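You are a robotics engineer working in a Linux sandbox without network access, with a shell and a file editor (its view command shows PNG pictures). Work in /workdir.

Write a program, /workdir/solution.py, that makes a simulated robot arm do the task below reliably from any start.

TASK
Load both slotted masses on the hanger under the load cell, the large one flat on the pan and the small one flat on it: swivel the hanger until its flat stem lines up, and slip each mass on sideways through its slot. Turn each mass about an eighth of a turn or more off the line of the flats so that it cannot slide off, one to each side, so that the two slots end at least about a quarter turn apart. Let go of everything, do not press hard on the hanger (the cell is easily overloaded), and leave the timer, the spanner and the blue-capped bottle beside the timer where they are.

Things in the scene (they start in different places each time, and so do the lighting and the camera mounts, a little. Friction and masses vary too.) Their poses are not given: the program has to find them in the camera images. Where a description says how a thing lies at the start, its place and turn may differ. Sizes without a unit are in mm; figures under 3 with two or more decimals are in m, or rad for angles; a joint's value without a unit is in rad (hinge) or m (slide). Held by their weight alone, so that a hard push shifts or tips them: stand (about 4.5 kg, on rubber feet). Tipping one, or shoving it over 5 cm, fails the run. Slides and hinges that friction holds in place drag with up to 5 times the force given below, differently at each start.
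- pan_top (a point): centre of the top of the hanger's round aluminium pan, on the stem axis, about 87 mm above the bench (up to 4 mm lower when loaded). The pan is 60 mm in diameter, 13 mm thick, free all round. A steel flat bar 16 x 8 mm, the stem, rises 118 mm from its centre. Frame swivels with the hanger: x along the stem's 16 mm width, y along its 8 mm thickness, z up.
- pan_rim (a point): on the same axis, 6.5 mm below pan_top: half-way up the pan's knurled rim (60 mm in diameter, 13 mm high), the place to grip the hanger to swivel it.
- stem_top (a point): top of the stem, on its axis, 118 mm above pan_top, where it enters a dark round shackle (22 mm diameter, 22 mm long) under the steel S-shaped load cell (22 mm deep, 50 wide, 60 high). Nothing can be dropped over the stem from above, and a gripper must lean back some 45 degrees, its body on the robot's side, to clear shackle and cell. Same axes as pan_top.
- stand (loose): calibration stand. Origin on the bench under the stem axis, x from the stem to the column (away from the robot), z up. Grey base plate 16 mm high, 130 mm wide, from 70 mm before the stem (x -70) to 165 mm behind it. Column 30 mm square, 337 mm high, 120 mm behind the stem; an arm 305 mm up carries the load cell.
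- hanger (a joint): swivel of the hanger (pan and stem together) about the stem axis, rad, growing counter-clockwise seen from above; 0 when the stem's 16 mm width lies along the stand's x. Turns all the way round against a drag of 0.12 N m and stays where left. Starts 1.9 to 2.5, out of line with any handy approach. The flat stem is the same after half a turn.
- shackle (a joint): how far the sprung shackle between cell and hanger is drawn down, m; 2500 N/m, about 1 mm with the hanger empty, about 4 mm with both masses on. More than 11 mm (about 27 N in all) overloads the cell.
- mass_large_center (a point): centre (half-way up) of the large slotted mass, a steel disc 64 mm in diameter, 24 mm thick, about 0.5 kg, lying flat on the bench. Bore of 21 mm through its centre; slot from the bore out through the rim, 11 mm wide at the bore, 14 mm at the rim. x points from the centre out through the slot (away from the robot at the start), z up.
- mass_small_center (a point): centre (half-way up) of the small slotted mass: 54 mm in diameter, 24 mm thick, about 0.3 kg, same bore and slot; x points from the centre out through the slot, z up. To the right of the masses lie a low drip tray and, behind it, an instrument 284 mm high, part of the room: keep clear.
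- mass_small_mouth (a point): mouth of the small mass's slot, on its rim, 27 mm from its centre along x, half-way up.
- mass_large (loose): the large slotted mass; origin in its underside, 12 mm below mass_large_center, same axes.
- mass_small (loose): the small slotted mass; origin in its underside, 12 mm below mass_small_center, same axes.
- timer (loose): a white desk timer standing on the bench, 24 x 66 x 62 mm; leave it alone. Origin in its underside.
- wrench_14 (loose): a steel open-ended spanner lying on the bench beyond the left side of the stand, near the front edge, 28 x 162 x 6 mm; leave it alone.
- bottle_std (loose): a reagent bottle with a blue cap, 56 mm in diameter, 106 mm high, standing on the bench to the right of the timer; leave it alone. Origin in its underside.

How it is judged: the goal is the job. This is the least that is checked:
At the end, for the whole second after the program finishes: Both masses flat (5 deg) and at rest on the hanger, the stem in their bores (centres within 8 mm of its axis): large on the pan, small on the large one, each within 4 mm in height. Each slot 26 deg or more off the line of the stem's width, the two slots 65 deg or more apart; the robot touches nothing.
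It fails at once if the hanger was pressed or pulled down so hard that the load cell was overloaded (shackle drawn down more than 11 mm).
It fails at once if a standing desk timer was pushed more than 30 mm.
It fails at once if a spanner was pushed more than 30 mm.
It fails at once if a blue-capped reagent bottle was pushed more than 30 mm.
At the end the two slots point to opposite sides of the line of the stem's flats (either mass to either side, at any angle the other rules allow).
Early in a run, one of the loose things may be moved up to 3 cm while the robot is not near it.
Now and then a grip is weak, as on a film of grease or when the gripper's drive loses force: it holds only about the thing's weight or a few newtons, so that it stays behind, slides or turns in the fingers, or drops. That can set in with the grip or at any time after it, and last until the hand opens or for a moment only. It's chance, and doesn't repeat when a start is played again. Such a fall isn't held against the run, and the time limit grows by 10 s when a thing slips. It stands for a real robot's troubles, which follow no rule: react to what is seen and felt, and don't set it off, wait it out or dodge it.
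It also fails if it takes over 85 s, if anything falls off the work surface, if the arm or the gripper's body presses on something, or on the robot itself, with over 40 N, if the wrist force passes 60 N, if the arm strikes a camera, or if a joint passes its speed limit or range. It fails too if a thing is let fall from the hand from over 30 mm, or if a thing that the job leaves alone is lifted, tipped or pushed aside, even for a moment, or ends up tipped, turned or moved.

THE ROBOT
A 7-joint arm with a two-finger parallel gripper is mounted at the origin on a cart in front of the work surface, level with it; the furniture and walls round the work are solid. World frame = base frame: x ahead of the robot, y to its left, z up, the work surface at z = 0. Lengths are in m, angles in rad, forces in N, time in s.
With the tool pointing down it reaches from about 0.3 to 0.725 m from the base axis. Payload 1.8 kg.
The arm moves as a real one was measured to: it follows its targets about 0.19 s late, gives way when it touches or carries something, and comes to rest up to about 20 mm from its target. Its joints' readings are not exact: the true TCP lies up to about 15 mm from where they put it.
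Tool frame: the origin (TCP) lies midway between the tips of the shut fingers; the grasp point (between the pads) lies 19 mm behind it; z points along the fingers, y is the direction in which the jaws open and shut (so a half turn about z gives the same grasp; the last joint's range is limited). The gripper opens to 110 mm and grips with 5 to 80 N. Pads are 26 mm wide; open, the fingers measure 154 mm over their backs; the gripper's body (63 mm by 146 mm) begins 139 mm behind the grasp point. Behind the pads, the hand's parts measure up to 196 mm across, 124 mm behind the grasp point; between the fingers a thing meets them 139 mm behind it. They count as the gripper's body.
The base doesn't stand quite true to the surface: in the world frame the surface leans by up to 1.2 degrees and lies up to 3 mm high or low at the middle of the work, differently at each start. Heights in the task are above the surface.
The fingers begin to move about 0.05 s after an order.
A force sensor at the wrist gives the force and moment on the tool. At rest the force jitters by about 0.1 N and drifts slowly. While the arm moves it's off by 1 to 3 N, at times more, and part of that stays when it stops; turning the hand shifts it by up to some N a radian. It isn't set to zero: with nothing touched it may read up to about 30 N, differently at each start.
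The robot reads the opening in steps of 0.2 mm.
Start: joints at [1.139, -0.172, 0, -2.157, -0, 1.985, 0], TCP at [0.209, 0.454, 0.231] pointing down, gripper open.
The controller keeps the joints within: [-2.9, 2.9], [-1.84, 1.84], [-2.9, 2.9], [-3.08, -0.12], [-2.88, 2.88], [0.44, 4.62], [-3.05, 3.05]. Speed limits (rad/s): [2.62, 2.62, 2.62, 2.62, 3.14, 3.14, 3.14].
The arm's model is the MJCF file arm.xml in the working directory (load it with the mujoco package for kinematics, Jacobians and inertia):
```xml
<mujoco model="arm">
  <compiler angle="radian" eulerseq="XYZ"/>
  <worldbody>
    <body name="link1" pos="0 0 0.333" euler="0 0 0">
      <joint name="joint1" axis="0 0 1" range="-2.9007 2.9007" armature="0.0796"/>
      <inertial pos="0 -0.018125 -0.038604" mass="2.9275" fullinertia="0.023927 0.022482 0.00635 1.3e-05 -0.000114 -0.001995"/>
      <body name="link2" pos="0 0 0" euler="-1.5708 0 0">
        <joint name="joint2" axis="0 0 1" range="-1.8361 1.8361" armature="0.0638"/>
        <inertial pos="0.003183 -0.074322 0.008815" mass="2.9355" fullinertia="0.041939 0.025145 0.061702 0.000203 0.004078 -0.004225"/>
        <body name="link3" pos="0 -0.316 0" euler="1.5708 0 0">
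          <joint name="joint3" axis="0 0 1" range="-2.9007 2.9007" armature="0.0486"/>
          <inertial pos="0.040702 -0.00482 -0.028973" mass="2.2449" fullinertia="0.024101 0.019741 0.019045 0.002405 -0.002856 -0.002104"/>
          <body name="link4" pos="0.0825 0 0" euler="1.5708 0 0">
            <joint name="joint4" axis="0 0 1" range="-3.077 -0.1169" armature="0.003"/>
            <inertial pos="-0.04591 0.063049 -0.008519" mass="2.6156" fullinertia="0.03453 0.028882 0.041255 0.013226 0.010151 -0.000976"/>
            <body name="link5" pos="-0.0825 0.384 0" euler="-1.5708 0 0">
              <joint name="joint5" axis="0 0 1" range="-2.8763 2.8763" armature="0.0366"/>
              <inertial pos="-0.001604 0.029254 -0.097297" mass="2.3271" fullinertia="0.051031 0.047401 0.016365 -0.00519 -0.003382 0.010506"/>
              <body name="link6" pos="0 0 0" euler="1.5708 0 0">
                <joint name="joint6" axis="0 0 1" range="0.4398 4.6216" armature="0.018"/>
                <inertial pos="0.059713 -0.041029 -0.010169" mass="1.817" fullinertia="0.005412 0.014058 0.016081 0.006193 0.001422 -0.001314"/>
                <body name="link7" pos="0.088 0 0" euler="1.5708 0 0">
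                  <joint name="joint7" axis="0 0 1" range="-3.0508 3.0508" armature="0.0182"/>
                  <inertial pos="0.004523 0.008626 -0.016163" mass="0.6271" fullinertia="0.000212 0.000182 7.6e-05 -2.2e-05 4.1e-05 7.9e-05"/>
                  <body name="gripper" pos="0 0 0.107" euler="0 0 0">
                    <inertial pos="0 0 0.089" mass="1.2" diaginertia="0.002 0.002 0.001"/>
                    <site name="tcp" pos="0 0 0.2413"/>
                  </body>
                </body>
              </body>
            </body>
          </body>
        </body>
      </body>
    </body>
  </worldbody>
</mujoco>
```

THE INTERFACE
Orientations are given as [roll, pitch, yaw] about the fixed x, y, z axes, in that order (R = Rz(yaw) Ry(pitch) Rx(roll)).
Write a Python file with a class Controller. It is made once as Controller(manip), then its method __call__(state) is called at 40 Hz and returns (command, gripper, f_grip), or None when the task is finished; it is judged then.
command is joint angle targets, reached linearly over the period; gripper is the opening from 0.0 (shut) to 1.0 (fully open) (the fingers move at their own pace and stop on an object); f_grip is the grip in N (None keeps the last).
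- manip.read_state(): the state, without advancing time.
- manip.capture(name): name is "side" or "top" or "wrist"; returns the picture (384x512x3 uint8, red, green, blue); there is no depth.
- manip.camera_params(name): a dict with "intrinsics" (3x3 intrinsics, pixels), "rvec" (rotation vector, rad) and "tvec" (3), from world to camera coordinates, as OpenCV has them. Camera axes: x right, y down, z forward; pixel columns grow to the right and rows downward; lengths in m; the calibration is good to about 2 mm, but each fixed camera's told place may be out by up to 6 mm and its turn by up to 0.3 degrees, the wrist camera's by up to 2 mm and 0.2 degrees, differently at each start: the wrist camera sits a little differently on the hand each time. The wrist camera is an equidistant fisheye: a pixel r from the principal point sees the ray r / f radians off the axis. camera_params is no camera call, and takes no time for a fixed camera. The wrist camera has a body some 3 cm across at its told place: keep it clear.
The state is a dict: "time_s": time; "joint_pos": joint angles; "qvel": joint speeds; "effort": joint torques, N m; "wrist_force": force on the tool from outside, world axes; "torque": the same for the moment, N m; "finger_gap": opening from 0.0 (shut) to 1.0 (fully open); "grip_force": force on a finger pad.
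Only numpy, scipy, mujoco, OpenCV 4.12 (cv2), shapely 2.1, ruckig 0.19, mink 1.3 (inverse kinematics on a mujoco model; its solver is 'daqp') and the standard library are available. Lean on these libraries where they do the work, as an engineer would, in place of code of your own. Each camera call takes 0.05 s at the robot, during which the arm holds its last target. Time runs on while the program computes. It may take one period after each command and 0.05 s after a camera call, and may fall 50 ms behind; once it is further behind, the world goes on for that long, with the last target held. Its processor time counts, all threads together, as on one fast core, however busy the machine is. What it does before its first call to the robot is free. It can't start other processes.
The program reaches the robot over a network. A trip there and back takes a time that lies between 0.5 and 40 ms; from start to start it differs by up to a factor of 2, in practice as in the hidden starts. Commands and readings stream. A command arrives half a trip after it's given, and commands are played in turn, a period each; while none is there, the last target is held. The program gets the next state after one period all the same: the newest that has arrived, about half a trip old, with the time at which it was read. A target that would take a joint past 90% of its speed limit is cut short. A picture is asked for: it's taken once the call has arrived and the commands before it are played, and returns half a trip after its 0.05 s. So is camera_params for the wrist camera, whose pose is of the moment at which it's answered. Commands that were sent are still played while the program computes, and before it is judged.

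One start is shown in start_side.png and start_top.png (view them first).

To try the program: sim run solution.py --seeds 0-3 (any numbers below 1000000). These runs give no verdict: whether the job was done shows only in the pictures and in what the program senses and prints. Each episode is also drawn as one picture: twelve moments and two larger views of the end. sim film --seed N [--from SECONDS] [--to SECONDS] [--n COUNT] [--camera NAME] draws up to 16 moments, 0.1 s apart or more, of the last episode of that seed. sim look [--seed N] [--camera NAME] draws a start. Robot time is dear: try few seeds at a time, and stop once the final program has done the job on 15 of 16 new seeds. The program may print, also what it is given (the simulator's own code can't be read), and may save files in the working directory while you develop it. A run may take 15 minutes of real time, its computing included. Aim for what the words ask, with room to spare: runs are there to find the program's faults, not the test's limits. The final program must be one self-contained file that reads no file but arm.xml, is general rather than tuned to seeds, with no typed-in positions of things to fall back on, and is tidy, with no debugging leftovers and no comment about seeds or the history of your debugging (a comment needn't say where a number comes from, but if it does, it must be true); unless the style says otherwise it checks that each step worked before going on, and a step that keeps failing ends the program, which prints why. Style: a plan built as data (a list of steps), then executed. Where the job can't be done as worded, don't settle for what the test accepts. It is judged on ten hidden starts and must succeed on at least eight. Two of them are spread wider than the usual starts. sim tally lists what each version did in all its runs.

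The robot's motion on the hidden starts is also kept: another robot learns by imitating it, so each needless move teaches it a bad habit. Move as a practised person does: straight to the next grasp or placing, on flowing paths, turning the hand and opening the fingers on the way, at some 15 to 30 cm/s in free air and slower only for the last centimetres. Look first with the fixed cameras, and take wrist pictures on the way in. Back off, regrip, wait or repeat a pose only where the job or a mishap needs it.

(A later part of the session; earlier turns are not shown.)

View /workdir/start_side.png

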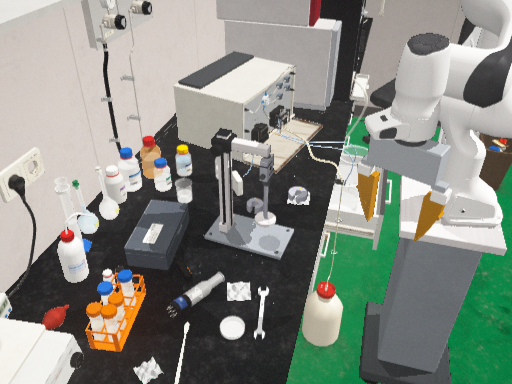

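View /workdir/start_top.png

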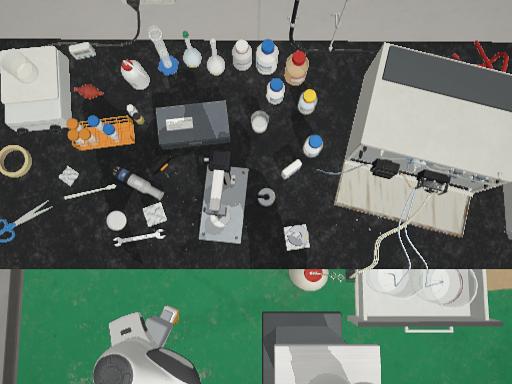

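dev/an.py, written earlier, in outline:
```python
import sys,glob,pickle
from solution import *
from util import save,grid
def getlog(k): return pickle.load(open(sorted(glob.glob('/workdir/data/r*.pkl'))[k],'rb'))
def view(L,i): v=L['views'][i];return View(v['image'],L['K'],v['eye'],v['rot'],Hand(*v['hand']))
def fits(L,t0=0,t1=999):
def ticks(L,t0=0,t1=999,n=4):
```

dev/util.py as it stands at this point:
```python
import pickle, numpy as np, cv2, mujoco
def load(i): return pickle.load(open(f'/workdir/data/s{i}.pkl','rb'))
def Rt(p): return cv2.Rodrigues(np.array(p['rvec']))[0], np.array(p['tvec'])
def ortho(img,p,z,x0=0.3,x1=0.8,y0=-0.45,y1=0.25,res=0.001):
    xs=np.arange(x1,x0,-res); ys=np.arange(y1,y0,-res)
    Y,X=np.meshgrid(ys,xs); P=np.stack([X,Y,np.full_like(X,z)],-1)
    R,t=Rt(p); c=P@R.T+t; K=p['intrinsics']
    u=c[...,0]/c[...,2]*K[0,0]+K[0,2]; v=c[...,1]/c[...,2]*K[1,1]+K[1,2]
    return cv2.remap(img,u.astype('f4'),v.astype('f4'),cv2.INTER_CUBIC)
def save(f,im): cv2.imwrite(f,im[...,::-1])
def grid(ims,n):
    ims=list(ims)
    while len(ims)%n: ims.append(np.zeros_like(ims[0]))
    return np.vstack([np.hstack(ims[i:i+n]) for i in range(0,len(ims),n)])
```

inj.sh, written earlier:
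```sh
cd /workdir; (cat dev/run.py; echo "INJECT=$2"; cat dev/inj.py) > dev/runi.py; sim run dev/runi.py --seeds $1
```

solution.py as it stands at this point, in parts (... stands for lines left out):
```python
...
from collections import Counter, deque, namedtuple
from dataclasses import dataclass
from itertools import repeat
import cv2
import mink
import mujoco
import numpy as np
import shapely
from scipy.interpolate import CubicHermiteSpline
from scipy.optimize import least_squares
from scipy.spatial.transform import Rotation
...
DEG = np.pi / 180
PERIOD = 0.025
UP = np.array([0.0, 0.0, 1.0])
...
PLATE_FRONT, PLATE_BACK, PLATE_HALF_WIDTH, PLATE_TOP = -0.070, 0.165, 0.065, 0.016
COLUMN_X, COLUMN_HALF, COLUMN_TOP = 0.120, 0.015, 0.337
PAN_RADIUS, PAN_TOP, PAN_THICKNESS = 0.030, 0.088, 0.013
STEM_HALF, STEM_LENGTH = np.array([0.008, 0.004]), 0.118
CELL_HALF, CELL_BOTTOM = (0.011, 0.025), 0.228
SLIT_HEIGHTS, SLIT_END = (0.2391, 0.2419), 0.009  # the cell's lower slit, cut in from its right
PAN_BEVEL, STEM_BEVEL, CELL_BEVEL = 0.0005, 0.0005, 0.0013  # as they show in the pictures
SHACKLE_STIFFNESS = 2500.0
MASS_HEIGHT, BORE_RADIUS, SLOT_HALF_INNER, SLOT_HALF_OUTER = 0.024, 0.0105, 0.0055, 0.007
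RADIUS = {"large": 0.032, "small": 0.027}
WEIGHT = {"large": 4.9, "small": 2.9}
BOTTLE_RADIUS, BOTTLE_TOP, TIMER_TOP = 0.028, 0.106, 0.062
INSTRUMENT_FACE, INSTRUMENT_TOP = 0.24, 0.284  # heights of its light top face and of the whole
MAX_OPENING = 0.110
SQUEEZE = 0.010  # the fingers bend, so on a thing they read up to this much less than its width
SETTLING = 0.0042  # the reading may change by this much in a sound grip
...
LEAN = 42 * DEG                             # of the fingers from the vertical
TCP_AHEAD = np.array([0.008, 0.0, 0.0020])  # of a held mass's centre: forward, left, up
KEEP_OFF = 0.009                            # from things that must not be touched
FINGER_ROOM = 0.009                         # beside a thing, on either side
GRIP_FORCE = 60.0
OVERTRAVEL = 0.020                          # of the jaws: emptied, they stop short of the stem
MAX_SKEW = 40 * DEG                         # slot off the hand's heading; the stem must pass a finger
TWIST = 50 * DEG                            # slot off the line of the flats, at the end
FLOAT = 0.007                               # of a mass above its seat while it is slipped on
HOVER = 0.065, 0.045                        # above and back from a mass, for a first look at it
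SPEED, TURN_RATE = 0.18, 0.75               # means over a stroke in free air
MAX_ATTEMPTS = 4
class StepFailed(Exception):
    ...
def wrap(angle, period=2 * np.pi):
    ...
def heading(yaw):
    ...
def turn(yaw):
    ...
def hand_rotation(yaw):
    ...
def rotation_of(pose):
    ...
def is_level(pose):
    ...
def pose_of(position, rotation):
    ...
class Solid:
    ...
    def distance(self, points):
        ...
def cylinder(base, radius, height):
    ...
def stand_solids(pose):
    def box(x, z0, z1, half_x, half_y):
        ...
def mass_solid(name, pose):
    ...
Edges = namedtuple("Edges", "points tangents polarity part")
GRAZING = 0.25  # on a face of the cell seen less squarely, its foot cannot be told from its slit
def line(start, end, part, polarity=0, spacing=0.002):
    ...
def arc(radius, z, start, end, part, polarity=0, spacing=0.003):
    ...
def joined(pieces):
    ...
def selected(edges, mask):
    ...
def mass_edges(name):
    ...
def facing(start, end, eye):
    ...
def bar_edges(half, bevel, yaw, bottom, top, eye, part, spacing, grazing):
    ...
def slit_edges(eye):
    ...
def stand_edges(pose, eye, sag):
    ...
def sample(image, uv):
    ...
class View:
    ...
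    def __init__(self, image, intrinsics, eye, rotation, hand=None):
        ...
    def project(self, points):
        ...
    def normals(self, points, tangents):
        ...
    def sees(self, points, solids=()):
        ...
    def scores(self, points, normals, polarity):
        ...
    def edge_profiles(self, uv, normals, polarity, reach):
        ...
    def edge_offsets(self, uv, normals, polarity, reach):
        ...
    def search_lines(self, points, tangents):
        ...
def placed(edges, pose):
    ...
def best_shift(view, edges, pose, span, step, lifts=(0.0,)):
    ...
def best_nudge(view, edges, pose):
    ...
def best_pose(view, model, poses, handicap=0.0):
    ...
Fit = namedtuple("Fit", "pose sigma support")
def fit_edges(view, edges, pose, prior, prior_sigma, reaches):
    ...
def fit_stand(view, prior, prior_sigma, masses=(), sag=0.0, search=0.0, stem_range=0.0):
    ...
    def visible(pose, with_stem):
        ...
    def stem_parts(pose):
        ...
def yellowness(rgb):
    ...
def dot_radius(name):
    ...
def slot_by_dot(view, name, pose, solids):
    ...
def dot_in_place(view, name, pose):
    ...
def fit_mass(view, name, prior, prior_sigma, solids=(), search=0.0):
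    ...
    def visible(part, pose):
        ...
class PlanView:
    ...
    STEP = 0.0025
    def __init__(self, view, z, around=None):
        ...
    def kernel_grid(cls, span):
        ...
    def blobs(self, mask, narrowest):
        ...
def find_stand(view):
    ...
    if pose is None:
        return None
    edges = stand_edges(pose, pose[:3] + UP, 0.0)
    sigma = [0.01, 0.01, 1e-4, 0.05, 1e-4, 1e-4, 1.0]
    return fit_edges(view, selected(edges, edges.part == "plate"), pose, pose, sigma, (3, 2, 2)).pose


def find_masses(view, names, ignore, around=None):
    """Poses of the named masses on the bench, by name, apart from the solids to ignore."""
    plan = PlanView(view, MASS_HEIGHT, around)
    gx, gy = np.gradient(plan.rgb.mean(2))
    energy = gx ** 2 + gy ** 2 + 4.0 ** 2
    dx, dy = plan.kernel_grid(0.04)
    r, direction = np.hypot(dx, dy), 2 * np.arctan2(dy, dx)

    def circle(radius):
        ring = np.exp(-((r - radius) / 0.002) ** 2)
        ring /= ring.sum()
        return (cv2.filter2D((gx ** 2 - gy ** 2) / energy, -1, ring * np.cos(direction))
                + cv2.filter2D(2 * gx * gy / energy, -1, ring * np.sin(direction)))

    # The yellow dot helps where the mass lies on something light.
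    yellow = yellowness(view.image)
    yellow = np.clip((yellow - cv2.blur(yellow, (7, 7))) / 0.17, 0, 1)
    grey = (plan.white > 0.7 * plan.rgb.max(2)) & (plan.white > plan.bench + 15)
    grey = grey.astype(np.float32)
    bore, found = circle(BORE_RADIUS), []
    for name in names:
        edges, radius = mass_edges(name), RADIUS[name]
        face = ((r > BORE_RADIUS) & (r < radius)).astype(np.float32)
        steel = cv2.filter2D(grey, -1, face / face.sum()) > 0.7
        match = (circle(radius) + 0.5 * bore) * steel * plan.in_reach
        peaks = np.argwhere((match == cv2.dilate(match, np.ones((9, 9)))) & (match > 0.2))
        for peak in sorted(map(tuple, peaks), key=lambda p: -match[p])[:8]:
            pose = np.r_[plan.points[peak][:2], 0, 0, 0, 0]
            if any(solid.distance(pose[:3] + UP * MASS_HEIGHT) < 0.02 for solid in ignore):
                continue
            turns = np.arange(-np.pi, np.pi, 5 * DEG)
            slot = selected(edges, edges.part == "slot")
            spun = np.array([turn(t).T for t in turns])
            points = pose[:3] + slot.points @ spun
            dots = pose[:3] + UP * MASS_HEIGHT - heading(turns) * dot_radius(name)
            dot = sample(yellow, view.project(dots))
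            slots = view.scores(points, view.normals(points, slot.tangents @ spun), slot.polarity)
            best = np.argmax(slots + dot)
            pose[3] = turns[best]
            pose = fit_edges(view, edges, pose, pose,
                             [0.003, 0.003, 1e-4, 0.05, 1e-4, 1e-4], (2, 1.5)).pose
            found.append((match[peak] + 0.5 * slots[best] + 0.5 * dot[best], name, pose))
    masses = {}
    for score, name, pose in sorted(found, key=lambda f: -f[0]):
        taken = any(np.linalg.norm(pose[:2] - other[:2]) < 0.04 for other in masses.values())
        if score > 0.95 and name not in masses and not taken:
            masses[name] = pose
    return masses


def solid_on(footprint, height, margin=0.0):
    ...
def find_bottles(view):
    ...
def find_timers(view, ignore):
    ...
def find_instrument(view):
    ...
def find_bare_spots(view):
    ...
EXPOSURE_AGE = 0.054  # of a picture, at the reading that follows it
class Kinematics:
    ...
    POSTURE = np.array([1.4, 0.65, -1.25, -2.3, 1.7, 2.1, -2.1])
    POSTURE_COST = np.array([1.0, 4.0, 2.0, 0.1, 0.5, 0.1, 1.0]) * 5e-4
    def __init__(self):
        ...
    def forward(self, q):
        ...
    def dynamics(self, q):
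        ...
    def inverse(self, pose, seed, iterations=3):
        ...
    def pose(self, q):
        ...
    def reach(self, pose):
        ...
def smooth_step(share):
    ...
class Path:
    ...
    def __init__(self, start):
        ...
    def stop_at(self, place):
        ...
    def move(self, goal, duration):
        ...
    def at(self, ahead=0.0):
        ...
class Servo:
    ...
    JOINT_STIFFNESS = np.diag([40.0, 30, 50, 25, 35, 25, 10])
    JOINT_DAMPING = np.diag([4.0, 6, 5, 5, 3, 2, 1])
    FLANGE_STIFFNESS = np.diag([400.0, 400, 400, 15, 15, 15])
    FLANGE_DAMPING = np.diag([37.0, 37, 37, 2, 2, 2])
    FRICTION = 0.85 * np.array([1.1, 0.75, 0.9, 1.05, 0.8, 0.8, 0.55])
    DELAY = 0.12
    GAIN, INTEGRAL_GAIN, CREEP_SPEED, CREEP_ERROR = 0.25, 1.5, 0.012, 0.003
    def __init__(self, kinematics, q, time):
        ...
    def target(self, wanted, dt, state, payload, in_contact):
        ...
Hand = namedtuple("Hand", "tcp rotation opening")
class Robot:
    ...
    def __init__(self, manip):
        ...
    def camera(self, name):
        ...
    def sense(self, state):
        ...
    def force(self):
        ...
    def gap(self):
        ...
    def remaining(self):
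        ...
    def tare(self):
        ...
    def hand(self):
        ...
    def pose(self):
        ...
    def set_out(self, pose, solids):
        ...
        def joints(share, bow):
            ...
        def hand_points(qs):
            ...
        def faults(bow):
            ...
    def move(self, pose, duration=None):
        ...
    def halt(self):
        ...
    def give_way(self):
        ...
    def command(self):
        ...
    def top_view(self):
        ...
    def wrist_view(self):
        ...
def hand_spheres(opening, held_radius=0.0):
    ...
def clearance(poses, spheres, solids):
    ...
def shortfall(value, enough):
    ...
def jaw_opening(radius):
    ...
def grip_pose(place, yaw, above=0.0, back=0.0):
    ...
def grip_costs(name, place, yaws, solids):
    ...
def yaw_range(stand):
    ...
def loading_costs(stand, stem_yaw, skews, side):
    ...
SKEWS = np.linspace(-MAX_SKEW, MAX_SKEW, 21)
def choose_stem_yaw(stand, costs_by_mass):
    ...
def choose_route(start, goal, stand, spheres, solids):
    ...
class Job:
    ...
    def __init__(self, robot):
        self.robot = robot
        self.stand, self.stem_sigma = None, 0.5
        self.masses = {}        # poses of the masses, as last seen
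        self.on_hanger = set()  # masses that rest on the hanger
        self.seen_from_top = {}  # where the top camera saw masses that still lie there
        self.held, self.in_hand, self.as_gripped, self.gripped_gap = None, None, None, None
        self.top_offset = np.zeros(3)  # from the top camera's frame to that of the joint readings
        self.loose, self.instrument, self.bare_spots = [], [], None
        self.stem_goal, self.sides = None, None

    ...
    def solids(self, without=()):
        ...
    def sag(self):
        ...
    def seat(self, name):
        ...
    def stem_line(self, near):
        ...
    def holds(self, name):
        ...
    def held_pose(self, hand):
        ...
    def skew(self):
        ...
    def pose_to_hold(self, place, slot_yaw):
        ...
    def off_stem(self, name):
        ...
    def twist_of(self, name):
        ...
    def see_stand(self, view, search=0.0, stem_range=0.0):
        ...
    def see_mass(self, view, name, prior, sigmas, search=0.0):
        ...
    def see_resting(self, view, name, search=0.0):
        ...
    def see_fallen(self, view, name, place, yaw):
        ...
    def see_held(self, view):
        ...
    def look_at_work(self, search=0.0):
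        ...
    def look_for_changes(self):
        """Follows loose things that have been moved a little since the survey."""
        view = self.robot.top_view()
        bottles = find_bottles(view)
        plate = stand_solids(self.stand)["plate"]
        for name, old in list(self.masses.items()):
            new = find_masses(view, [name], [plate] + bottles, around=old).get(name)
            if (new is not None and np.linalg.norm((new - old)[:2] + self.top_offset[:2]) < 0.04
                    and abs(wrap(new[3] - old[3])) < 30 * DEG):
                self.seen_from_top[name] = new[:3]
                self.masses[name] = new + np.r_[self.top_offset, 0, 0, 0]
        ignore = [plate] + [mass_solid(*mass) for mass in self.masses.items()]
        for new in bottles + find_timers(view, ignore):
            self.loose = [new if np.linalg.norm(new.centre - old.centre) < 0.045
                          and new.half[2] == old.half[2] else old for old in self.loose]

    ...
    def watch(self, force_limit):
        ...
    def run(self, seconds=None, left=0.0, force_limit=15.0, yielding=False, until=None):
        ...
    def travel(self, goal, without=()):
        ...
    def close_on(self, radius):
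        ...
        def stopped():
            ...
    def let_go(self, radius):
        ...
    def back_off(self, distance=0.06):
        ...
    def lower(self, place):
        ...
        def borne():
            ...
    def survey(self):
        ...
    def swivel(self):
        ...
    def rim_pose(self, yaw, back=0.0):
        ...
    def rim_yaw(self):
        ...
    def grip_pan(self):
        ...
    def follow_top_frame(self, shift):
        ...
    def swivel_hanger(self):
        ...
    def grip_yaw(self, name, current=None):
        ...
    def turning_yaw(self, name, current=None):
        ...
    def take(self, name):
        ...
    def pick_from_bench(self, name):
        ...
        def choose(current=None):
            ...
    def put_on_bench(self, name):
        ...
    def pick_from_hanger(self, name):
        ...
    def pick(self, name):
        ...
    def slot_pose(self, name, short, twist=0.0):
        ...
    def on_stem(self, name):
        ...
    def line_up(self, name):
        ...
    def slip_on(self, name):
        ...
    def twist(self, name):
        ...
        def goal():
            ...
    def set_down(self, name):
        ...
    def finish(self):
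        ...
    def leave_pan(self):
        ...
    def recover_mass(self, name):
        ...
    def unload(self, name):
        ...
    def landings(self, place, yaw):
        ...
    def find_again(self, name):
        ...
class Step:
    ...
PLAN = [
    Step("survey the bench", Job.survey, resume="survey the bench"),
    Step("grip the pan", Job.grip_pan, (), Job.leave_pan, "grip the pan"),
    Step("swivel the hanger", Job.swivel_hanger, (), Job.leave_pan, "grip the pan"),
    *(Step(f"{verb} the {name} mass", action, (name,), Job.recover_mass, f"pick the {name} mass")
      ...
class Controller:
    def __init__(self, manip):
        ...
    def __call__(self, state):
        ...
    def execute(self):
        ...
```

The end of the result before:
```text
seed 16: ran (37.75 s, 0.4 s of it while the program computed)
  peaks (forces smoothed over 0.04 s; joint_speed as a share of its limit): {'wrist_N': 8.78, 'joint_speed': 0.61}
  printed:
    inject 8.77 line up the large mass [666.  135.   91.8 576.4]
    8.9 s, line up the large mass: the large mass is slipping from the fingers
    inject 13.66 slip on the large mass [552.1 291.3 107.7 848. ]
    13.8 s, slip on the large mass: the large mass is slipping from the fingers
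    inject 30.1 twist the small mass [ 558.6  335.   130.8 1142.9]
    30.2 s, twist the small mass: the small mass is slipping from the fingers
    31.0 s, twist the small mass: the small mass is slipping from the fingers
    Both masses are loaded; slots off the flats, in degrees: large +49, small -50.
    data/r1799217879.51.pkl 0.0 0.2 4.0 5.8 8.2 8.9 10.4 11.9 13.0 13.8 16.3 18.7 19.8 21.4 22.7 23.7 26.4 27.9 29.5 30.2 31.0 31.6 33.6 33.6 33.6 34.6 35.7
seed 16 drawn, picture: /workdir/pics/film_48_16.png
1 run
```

```bash
cd /workdir/dev; python -c "
from an import *
L=getlog(-1);print(L['steps']);fits(L,8,19);fits(L,29,40);ticks(L,13.5,16.5,4);ticks(L,29.8,32,2)
idx=[i for i,v in enumerate(L['views']) if 8.5<v['t']<10.5 or 13.5<v['t']<19 or 30<v['t']<32];print(idx);pics(L,idx[:12],n=4)"
```

View /tmp/z0.png

```text
[(0.0083, 'survey the bench'), (0.25, 'grip the pan'), (4.0167, 'swivel the hanger'), (5.8167, 'pick the large mass'), (8.2167, 'line up the large mass'), (8.8667, 'RECOVER line up the large mass'), (10.3583, 'pick the large mass'), (11.875, 'line up the large mass'), (13.0417, 'slip on the large mass'), (13.85, 'RECOVER slip on the large mass'), (16.2667, 'pick the large mass'), (18.6917, 'line up the large mass'), (19.8333, 'slip on the large mass'), (21.3833, 'twist the large mass'), (22.7417, 'set down the large mass'), (23.7333, 'pick the small mass'), (26.3917, 'line up the small mass'), (27.9083, 'slip on the small mass'), (29.475, 'twist the small mass'), (30.2, 'RECOVER twist the small mass'), (31.0167, 'RECOVER twist the small mass'), (31.5833, 'pick the small mass'), (33.6417, 'line up the small mass'), (33.6417, 'slip on the small mass'), (33.6417, 'twist the small mass'), (34.65, 'set down the small mass'), (35.7417, 'stand clear')]
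 7  8.22 pick the lar large [667.5 126.6   4.9] [72.3 -0.6  0.1]  bore:1.0 rim:0.9 slot:1.0 dot:1.0 
 8 10.36 RECOVER line large [651.4 170.2   3.8] [76.  -0.3  0.1] S bore:1.0 rim:1.0 slot:1.0 dot:1.0 
 9 10.53 pick the lar large [651.4 169.9   4.1] [76.1 -0.4  0.3] S bore:1.0 rim:1.0 slot:1.0 dot:1.0 
10 10.97 pick the lar large [652.  171.2   3.8] [75.9 -0.6  0.1]  bore:1.0 rim:1.0 slot:0.9 dot:1.0 
11 11.21 pick the lar large [651.6 171.1   4.3] [75.9 -0.7 -0.1]  bore:1.0 rim:1.0 slot:1.0 dot:1.0 
12 11.88 pick the lar large [652.4 170.6   4.5] [75.8 -0.6 -0. ]  bore:0.9 rim:1.0 slot:1.0 dot:1.0 
13 13.04 line up the  large [557.  259.9  96.3] [87.2  0.   0.1]  bore:0.9 rim:0.8 slot:0.9 dot:1.0 inhand [-13.9  -0.1   4.1]
13 13.04 line up the  stand [554.5 332.4   2.3] [-4.1 -1.1  0.  88. ]  cell f:1.0 pan:0.9 plate:1.0 slit:1.0 stem:0.9 stem f:0.5 rel [74.2  6.1] tw -0.8
14 13.43 slip on the  large [552.  276.1  97.8] [87.8 -0.   0.2]  bore:1.0 rim:0.9 slot:0.6 dot:1.0 inhand [-14.   -0.1   4.2]
14 13.43 slip on the  stand [554.8 331.9   2.5] [-4.1 -1.1  0.  88.3]  cell f:1.0 pan:1.0 plate:1.0 slit:1.0 stem:0.9 stem f:1.0 rel [57.8 -0.7] tw -0.5
15 13.82 slip on the  large [552.6 299.7  97.9] [89.   0.9 -0.5]  bore:0.5 rim:0.5 slot:0.8 dot:1.0 inhand [-15.2   0.1   3.8]
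15 13.82 slip on the  stand [555.2 332.4   2.8] [-4.1 -1.2 -0.  88.5]  cell:1.0 cell f:1.0 pan:0.8 plate:1.0 slit:1.0 stem:1.0 rel [34.7 -2. ] tw 0.5
16 14.82 RECOVER slip stand [555.4 332.    3.1] [-4.2 -1.2 -0.1 88.8]  cell:1.0 cell f:1.0 pan:0.9 plate:1.0 slit:1.0 stem:0.9 
16 14.82 RECOVER slip large [552.  329.6  87.7] [90.2 -0.1  0. ] S bore:0.4 rim:0.2 slot:0.1 
17 15.38 RECOVER slip large [577.4 365.7   4.9] [88.9  0.   0. ] S  
17 15.38 RECOVER slip large [567.4 359.7  19.1] [88.9  0.   0. ] S  
17 15.38 RECOVER slip large [575.4 365.7  14.1] [88.9 19.9 -1.4] S  
18 17.33 pick the lar large [530.2 151.    2.5] [70.7 -0.1  0.1] S bore:1.0 rim:1.0 slot:0.9 dot:0.0 
19 17.82 pick the lar large [529.5 152.4   3.2] [71.5 -0.2  0.1]  bore:1.0 rim:1.0 slot:1.0 dot:1.0 
20 18.06 pick the lar large [529.5 152.6   3.4] [71.3 -0.6  0.2]  bore:1.0 rim:1.0 slot:0.9 dot:1.0 
21 18.69 pick the lar large [530.2 151.7   3.7] [71.  -0.5  0.2]  bore:1.0 rim:1.0 slot:1.0 dot:1.0 
36 29.08 slip on the  small [556.  328.2 118.8] [90.7 -0.7  0. ]  bore:0.9 rim:1.0 dot:1.0 inhand [-17.   -0.1   5.5]
36 29.08 slip on the  stand [556.8 330.5   1.3] [-4.1 -1.4 -0.1 90.6]  cell:1.0 cell f:1.0 plate:1.0 slit:1.0 stem:0.6 rel [ 5.3 -0.6] tw 0.0
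37 29.48 slip on the  small [556.  334.  118.5] [90.8 -0.7 -0.1]  bore:0.9 rim:1.0 dot:1.0 inhand [-16.9  -0.2   5.5]
37 29.48 slip on the  stand [556.8 330.4   1.4] [-4.1 -1.5 -0.1 90.6]  cell:1.0 cell f:1.0 plate:0.9 slit:1.0 stem:0.4 rel [-0.6 -0.6] tw 0.2
38 30.99 RECOVER twis small [558.7 338.3 123.7] [57.9 -0.3  0.4]  bore:0.3 rim:0.2 inhand [-17.   -0.3   5.5]
38 30.99 RECOVER twis small [554.3 332.1 116.3] [65.  -3.3  0.4] S bore:0.9 rim:0.6 dot:1.0 inhand [-27.6   0.4   5.9]
39 31.58 RECOVER twis stand [555.6 331.8   2.9] [-4.1 -1.2 -0.1 85.8]  cell:0.9 cell f:1.0 plate:0.7 slit:1.0 stem:0.6 
39 31.58 RECOVER twis small [552.7 334.6 110.8] [67.7  0.1 -0.1] S bore:0.6 rim:0.8 slot:0.5 dot:1.0 
40 32.48 pick the sma small [553.2 333.8 109.6] [67.4  0.  -0.2]  bore:0.6 rim:0.9 slot:0.9 dot:1.0 
41 33.24 pick the sma small [552.4 333.6 109.4] [67.3  0.  -0.4]  bore:0.8 rim:0.9 slot:0.7 dot:1.0 
42 34.65 twist the sm small [555.9 335.4 119.5] [37.1 -0.3 -0.8]  bore:1.0 rim:0.9 dot:1.0 inhand [-12.6  -0.3   4.8]
42 34.65 twist the sm stand [555.8 332.    3.5] [-4.  -1.2 -0.1 86.2]  cell:1.0 cell f:1.0 plate:0.9 slit:1.0 stem:0.5 rel [-0.9 -0.7] tw -49.2
43 35.44 set down the stand [555.4 332.2   3.5] [-4.1 -1.2 -0.1 86.8]  cell:0.9 cell f:1.0 plate:1.0 slit:1.0 stem:0.5 
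43 35.44 set down the small [557.1 335.7 110.8] [37.1 -0.3 -0.8]  bore:1.0 rim:0.9 dot:1.0 
13.51 slip on th [552.  282.  107.5  48.3] err [-0.6 -0.8 -0.1 -0. ] F [ 0.7 -2.3  0.2] gap 60.3 gf 60
13.61 slip on th [552.  287.8 107.4  48.4] err [-0.8  0.3 -0.2  0.1] F [ 0.8 -2.7  1. ] gap 60.3 gf 60
13.71 slip on th [552.3 295.1 107.9  48.7] err [-0.9  1.7  0.1  0.1] F [ 0.4 -2.3  1.2] gap 60.3 gf 60
13.88 RECOVER sl [557.9 310.  114.9  48.7] err [ 4.4  6.3  6.9 -0. ] F [ 1.3 -2.5  5.7] gap 73.7 gf 0
13.97 RECOVER sl [561.3 317.7 119.2  48.6] err [ 7.7 12.3 11.3 -0.1] F [ 1.  -1.9  5.8] gap 53.5 gf 0
14.07 RECOVER sl [562.4 319.9 119.8  48.4] err [ 8.   4.  11.5 -0.1] F [ 0.6 -1.3  6.1] gap 45.1 gf 0
14.18 RECOVER sl [560.5 319.5 117.3  48.4] err [ 6.2  3.5  9.1 -0.1] F [ 1.6 -1.5  6.7] gap 44.1 gf 0
14.28 RECOVER sl [554.6 317.7 109.8  48.6] err [0.2 1.8 1.6 0. ] F [ 0.3 -2.2  5.1] gap 44.1 gf 0
14.38 RECOVER sl [553.9 318.2 109.5  48.6] err [-2.9  0.9 -2.3  0.1] F [-0.2 -2.1  4.7] gap 44.1 gf 0
14.47 RECOVER sl [556.6 320.2 113.7  48.5] err [-4.4  0.6 -4.3  0.1] F [ 1.4 -1.2  6.7] gap 44.1 gf 0
14.57 RECOVER sl [556.9 320.3 114.   48.5] err [-4.5  0.6 -4.4  0.1] F [-0.1 -0.2 -0.1] gap 44.1 gf 0
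14.68 RECOVER sl [557.7 320.1 114.9  48.4] err [-3.7  0.4 -3.5  0. ] F [-0.  -0.4  0. ] gap 58.2 gf 0
14.84 RECOVER sl [559.  320.1 116.6  48.4] err [-2.4  0.3 -1.9 -0. ] F [0.3 0.  0.3] gap 81.2 gf 0
14.94 RECOVER sl [559.4 319.7 117.   48.4] err [-1.3  0.7 -1.4 -0. ] F [1.4 1.3 0.3] gap 81.9 gf 0
15.04 RECOVER sl [553.2 310.  116.7  48.1] err [-1.4 -2.2 -1.7 -0.3] F [ 1.7  1.5 -0. ] gap 82.1 gf 0
15.14 RECOVER sl [541.  295.2 115.8  48.1] err [-3.1 -5.  -2.6 -0.3] F [-0.2 -0.3  1.1] gap 82.1 gf 0
15.24 RECOVER sl [531.3 284.6 115.   48.1] err [-3.5 -5.2 -3.4 -0.3] F [-2.  -1.6  1.1] gap 82.1 gf 0
15.49 RECOVER sl [529.6 285.8 117.   48.4] err [-1.7 -0.3 -1.6 -0. ] F [-0.  -0.8  0.6] gap 82.1 gf 0
15.59 RECOVER sl [529.7 286.8 117.9  48.6] err [ 3.3 -0.6 -3.4 -1. ] F [ 1.2 -0.2 -0.1] gap 82.1 gf 0
15.69 RECOVER sl [515.2 291.7 124.   52.3] err [ 1.6  0.8 -4.6 -0.1] F [ 2.3  1.2 -1.1] gap 82.1 gf 0
15.79 RECOVER sl [489.4 297.5 139.2  58.2] err [-4.6  1.3 -0.6  1.4] F [ 0.7  1.  -0.2] gap 82.1 gf 0
15.89 RECOVER sl [465.4 303.5 155.   63.4] err [-6.4  1.3  2.6  1.6] F [0.7 1.7 1.4] gap 82.1 gf 0
15.99 RECOVER sl [447.  309.2 166.3  67.4] err [-5.4  1.8  2.9  1.3] F [ 0.5 -0.4  1. ] gap 82.1 gf 0
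16.09 RECOVER sl [436.5 312.8 171.5  69.6] err [-3.5  2.   1.   0.6] F [0.6 0.3 1.7] gap 82.1 gf 0
16.19 RECOVER sl [433.8 313.6 172.1  70.1] err [-1.8  1.6 -0.9  0.1] F [0.  0.3 0.6] gap 82.1 gf 0
16.42 pick the l [434.3 312.9 172.1  70. ] err [-1.1  0.9 -1.  -0. ] F [0.5 0.1 0.3] gap 82.1 gf 0
29.80 twist the  [558.5 335.  131.8  79.3] err [ 1.5 -0.5  0.  -0.8] F [-0.3 -1.9  0.3] gap 50.0 gf 60
29.85 twist the  [558.7 334.9 131.5  77.7] err [ 1.7 -0.5 -0.3 -1. ] F [-0.9 -1.7  0.6] gap 50.0 gf 60
29.90 twist the  [558.8 334.8 131.2  75.8] err [ 1.7 -0.6 -0.6 -1.2] F [-0.2 -1.9  0.7] gap 50.0 gf 60
29.95 twist the  [558.8 334.8 131.   73.6] err [ 1.7 -0.5 -0.8 -1.4] F [ 0.4 -2.5  0.9] gap 50.0 gf 60
30.00 twist the  [558.8 334.8 130.9  71.1] err [ 1.6 -0.4 -1.  -1.6] F [-0.1 -2.5  1.3] gap 50.0 gf 60
30.05 twist the  [558.7 334.9 130.8  68.4] err [ 1.5 -0.3 -1.1 -1.8] F [ 0.  -2.5  0.5] gap 50.0 gf 60
30.10 twist the  [558.6 335.  130.8  65.5] err [ 1.2 -0.  -1.1 -1.9] F [-0.6 -2.7 -0.1] gap 50.0 gf 60
30.15 twist the  [558.3 335.3 130.8  62.4] err [ 0.9  0.3 -1.  -2. ] F [-1.2 -2.8 -0.3] gap 50.0 gf 60
30.20 RECOVER tw [558.2 335.8 131.2  59.2] err [ 0.8  0.9 -0.7 -2.4] F [-1.7 -3.3  0.7] gap 56.3 gf 0
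30.25 RECOVER tw [559.  337.  132.9  56. ] err [ 1.4  2.1  1.1 -3.8] F [-1.2 -3.1  1.8] gap 61.3 gf 0
30.30 RECOVER tw [560.1 337.9 135.2  52.9] err [ 2.5  3.1  3.3 -6.2] F [-1.2 -3.3  2.6] gap 61.5 gf 0
30.35 RECOVER tw [560.6 339.  136.8  50.7] err [2.9 4.4 5.  0.9] F [-1.6 -0.7  1.1] gap 49.6 gf 22
30.40 RECOVER tw [560.6 339.  137.2  49.7] err [ 2.9  4.4  5.4 -0.2] F [-2.5 -0.9  2.2] gap 46.0 gf 63
30.45 RECOVER tw [560.8 338.7 137.5  49.5] err [ 3.   4.2  5.7 -0.4] F [-2.2 -0.4  1.9] gap 45.8 gf 62
30.50 RECOVER tw [561.  337.9 137.6  49.4] err [ 3.2  3.4  5.8 -0.5] F [-1.5 -1.6  2. ] gap 45.8 gf 62
30.55 RECOVER tw [561.  336.9 137.4  49.5] err [ 3.3  2.4  5.5 -0.4] F [-1.2 -1.2  2.2] gap 45.8 gf 63
30.60 RECOVER tw [560.8 336.7 137.1  49.5] err [ 3.   2.1  5.3 -0.4] F [-0.9 -1.2  2.6] gap 45.8 gf 63
30.65 RECOVER tw [560.5 337.  137.   49.6] err [ 2.7  2.4  5.  -0.3] F [-1.  -1.9  2.2] gap 45.8 gf 63
30.70 RECOVER tw [560.2 337.6 137.1  49.6] err [ 1.9  2.4  4.1 -0.2] F [-0.8 -3.   1.8] gap 45.8 gf 63
30.75 RECOVER tw [560.2 338.2 137.4  49.6] err [ 0.7  1.8  2.4 -0.1] F [-1.  -2.4  1.9] gap 45.8 gf 62
30.80 RECOVER tw [559.9 338.5 137.5  49.5] err [-0.6  1.1  0.6 -0. ] F [-0.8 -1.8  2.4] gap 45.8 gf 62
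30.85 RECOVER tw [559.6 338.6 137.2  49.5] err [-1.4  0.7 -0.4  0.1] F [-1.1 -2.2  1.9] gap 45.8 gf 62
30.90 RECOVER tw [559.6 338.6 137.2  49.5] err [-1.4  0.7 -0.4  0.1] F [0. 0. 0.] gap 45.8 gf 62
31.02 RECOVER tw [559.9 338.7 137.5  49.5] err [-1.1  0.7 -0.1  0. ] F [ 1.2 -1.1  1.2] gap 39.2 gf 3
31.07 RECOVER tw [561.7 337.7 139.2  49.4] err [ 0.7 -0.2  1.6 -0.1] F [ 2.3 -1.3  1.6] gap 35.9 gf 2
31.12 RECOVER tw [563.2 337.2 140.7  49.3] err [ 2.2 -0.7  3.1 -0.1] F [ 1.9 -1.5  2.1] gap 34.7 gf 1
31.17 RECOVER tw [563.6 337.2 141.   49.3] err [ 2.6 -0.7  4.1 -0.2] F [ 1.1 -0.8  2.3] gap 34.3 gf 1
31.22 RECOVER tw [563.3 337.3 140.2  49.3] err [ 2.3 -0.7  3.3 -0.1] F [ 1.  -0.9  2.6] gap 34.1 gf 1
31.27 RECOVER tw [562.9 337.4 139.4  49.3] err [ 1.9 -0.5  2.4 -0.1] F [ 1.5 -1.3  2.8] gap 34.0 gf 2
31.32 RECOVER tw [562.8 337.3 139.   49.3] err [ 1.8 -0.6  2.1 -0.1] F [0. 0. 0.] gap 34.0 gf 2
31.37 RECOVER tw [562.8 337.1 138.9  49.3] err [ 1.8 -0.8  1.9 -0.1] F [0.2 0.2 0.6] gap 34.0 gf 2
31.42 RECOVER tw [562.8 337.  138.7  49.3] err [ 1.8 -0.9  1.8 -0.1] F [0.  0.4 0.3] gap 40.8 gf 1
31.47 RECOVER tw [562.8 336.7 138.4  49.3] err [ 1.8 -1.3  1.5 -0.1] F [-0.3 -0.5  0.6] gap 56.8 gf 1
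31.52 RECOVER tw [560.4 337.7 135.5  49.4] err [-0.6 -0.2 -1.4 -0. ] F [-0.   0.6 -0.7] gap 66.7 gf 0
31.68 pick the s [558.1 338.9 133.   49.5] err [-2.9  1.  -3.9  0.1] F [-0.8  1.1 -0.9] gap 71.8 gf 0
31.73 pick the s [557.6 339.2 132.5  49.6] err [-3.3  1.3 -4.4 -0.1] F [-1.   1.4 -1.6] gap 71.9 gf 0
31.78 pick the s [556.6 339.6 131.9  50. ] err [-4.1  1.8 -4.7 -0.3] F [-1.8  1.3 -1.2] gap 71.9 gf 0
31.83 pick the s [554.6 340.5 130.4  51.5] err [-5.9  2.8 -5.8  0.2] F [-2.1  2.3 -1.6] gap 71.9 gf 0
31.88 pick the s [552.9 340.6 129.2  53.5] err [-7.1  3.1 -6.4  0.8] F [-1.4  2.8 -1.6] gap 71.9 gf 0
31.93 pick the s [552.  339.9 128.4  55.8] err [-7.5  2.6 -6.5  1.3] F [-1.6  2.4 -1. ] gap 71.9 gf 0
31.98 pick the s [551.7 338.5 127.7  58.3] err [-7.1  1.5 -6.3  1.6] F [-1.1  1.4 -0.4] gap 71.9 gf 0
[8, 15, 16, 17, 18, 19, 20, 21, 38, 39]
```

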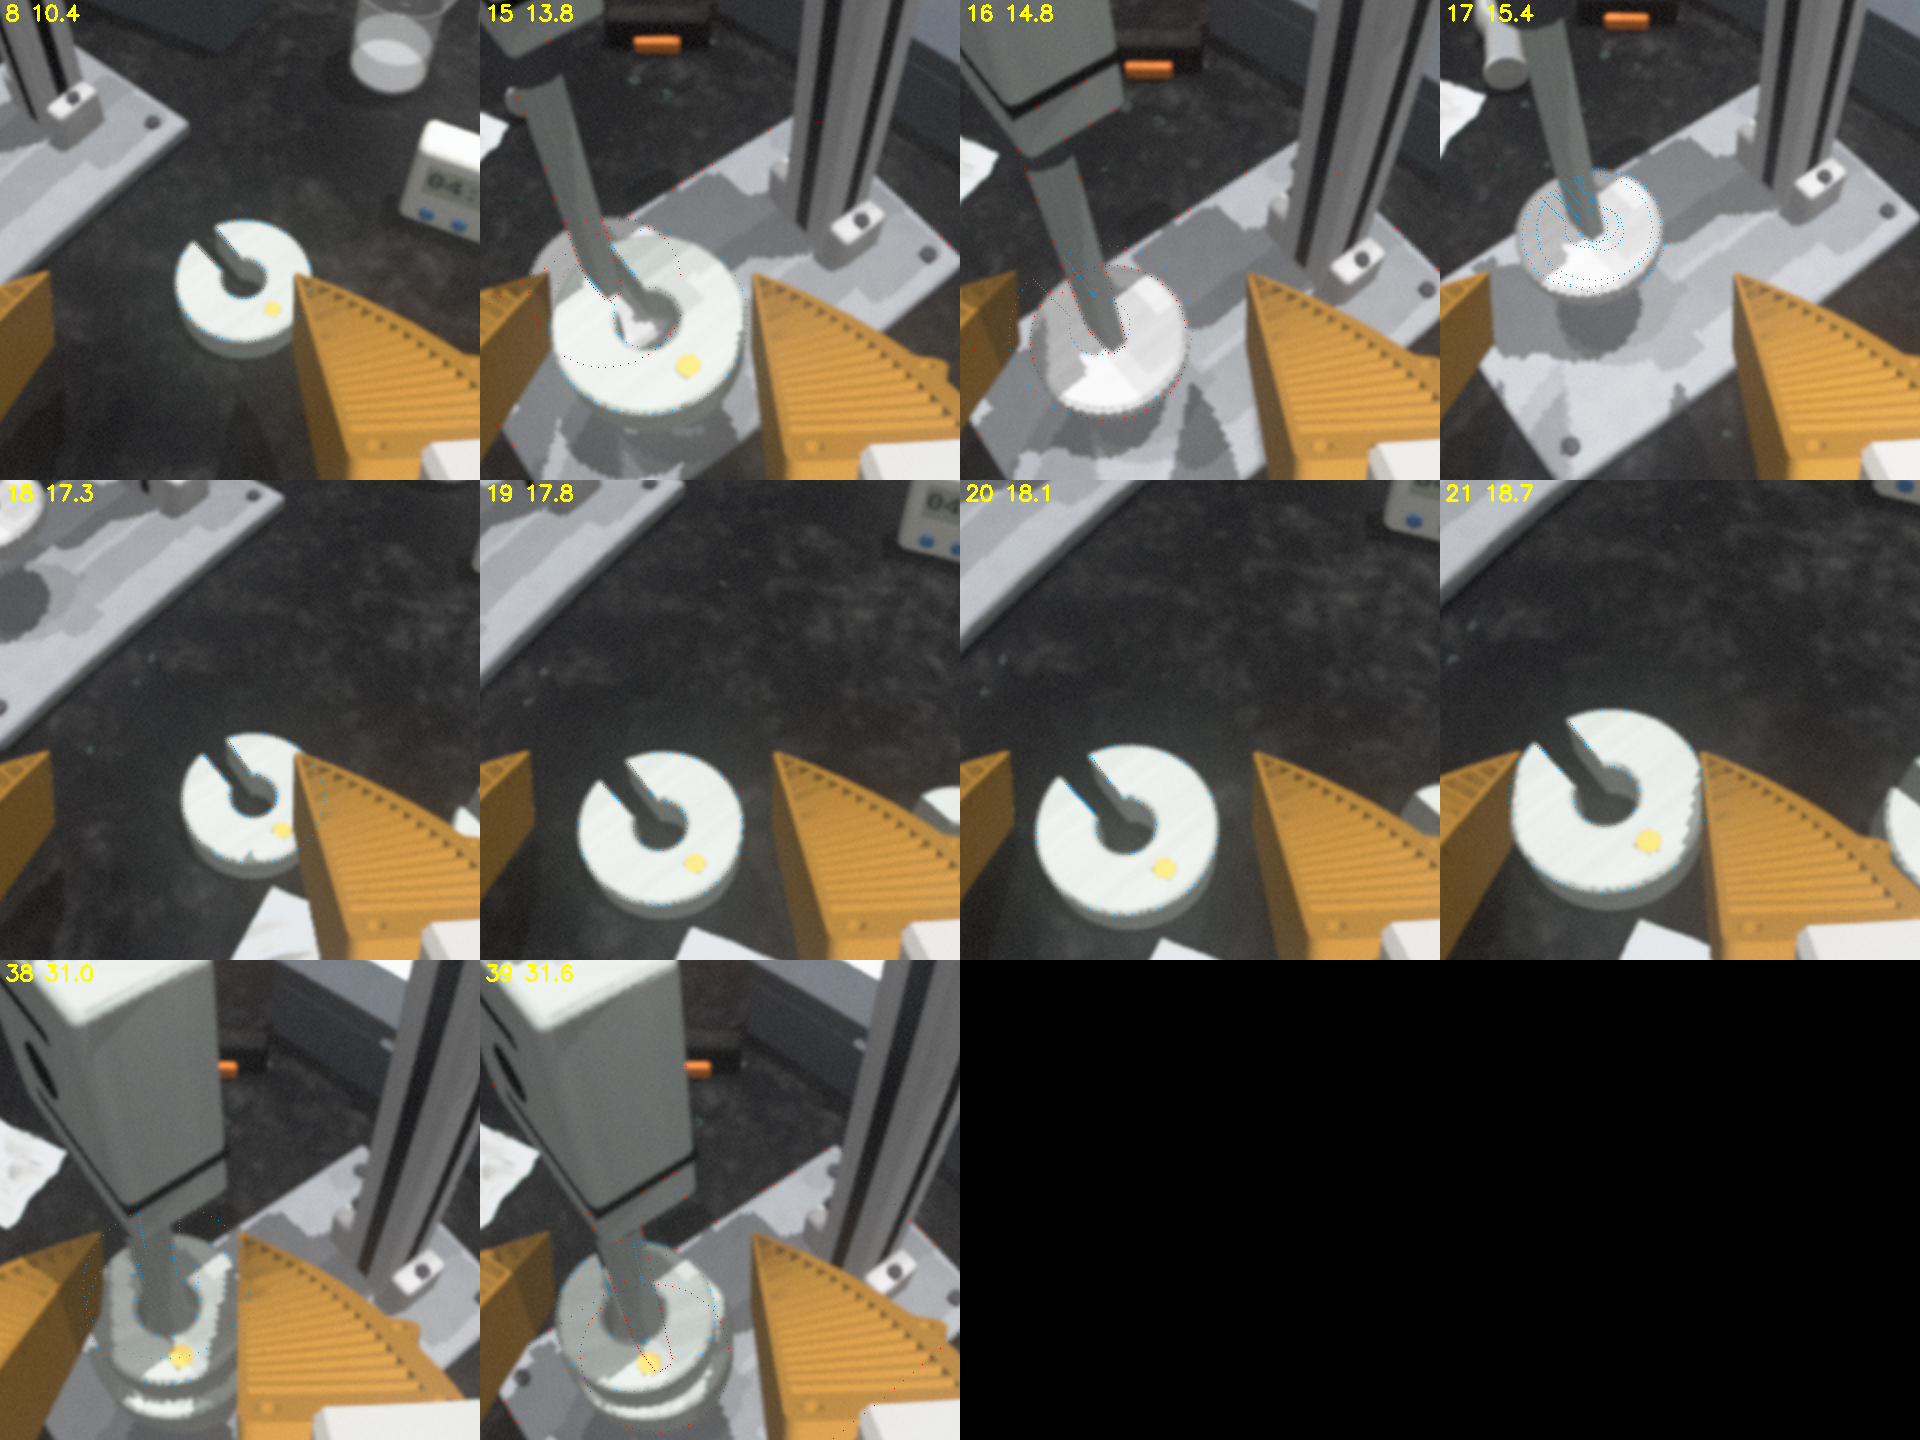

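```bash
cd /workdir; sh dev/inj.sh 7 "[('slip on the large',0.02,0.15),('slip on the small',0.0,0.15)]"; cd dev; cat > st6.py <<'E'
from an import *
import util,inspect,solution
src=inspect.getsource(solution.find_masses).replace("    masses = {}\n","    return found\n").replace("found.append((match[peak] + 0.5 * slots[best] + 0.5 * dot[best], name, pose))","found.append((match[peak]+.5*slots.max(),name,pose,dot[best],turns[slots.argmax()]))")
ns=dict(vars(solution));exec(src,ns)
print(inspect.getsource(util.load))
for i in range(24):
    d=util.load(i);
    try: im,pr=d['top']
    except Exception: print(d.keys());break
    R=cv2.Rodrigues(np.asarray(pr['rvec'],float))[0].T;v=View(im,np.asarray(pr['intrinsics']),-R@pr['tvec'],R)
    st=find_stand(v);ig=[stand_solids(st)['plate']]+find_bottles(v);M=find_masses(v,RADIUS,ig);F=ns['find_masses'](v,RADIUS,ig)
    tr=[(round(f[0],2),round(wrap(f[4]-M[f[1]][3])/DEG)) for f in F if np.linalg.norm(f[2][:2]-M[f[1]][:2])<.004];fa=[f[0] for f in F if all(np.linalg.norm(f[2][:2]-m[:2])>.04 for m in M.values())]
    print(i,[(float(a),b) for a,b in tr],round(max(fa+[0]),2))
E
python st6.py
```

```text
seed 7: ran (46.57 s, 0.55 s of it while the program computed)
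  peaks (forces smoothed over 0.04 s; joint_speed as a share of its limit): {'wrist_N': 8.02, 'joint_speed': 0.77}
  printed:
    inject 9.74 slip on the large mass [ 552.6  309.1  111.3 1360.7]
    9.8 s, slip on the large mass: the large mass is slipping from the fingers
    inject 39.2 slip on the small mass [555.3 314.7 134.6 785.6]
    39.3 s, slip on the small mass: the small mass is slipping from the fingers
    41.8 s, slip on the small mass: the small mass is nowhere to be seen
    43.4 s, slip on the small mass: the small mass is nowhere to be seen
    45.0 s, slip on the small mass: the small mass is nowhere to be seen
    Giving up: 'slip on the small mass' failed 4 times.
    data/r1799217987.72.pkl 0.0 0.2 3.8 5.3 8.1 9.7 9.8 12.4 27.7 29.3 30.8 32.2 33.2 36.8 39.2 39.3 41.8 43.4
seed 7 drawn, picture: /workdir/pics/film_49_7.png
1 run
def load(i): return pickle.load(open(f'/workdir/data/s{i}.pkl','rb'))

0 [(0.94, -5), (1.62, -5)] 0.88
1 [(1.22, 1), (1.65, 0)] 0.8
2 [(1.64, -4), (1.6, -4)] 0.83
3 [(1.63, -5), (1.65, 0)] 0.89
4 [(1.67, 1), (1.64, -5)] 0.79
5 [(1.66, 0), (1.62, 0)] 0.77
6 [(1.7, 0), (1.64, 0)] 0.81
7 [(1.42, 8), (1.64, -5)] 0.75
8 [(1.67, -9), (1.57, 5)] 0.84
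9 [(1.67, 0), (1.64, 0)] 0.89
10 [(1.64, -6), (1.64, 0)] 0.83
11 [(1.64, 0), (1.63, 1)] 0.84
12 [(1.54, 10), (1.62, 5)] 0.72
13 [(1.58, 0), (1.66, 0)] 0.82
14 [(1.67, -1), (1.65, 0)] 0.84
15 [(1.68, 0), (1.64, -9)] 0.75
16 [(1.68, -5), (1.63, 0)] 0.83
17 [(1.66, -9), (1.64, 0)] 0.81
18 [(1.66, -6), (1.67, 0)] 0.8
19 [(1.66, 1), (1.59, 0)] 0.81
20 [(1.7, 0), (1.62, 0)] 0.79
21 [(1.65, 5), (1.66, 5)] 0.76
22 [(1.4, 0), (1.62, 5)] 0.83
23 [(1.67, 0), (1.64, 0)] 0.84
```

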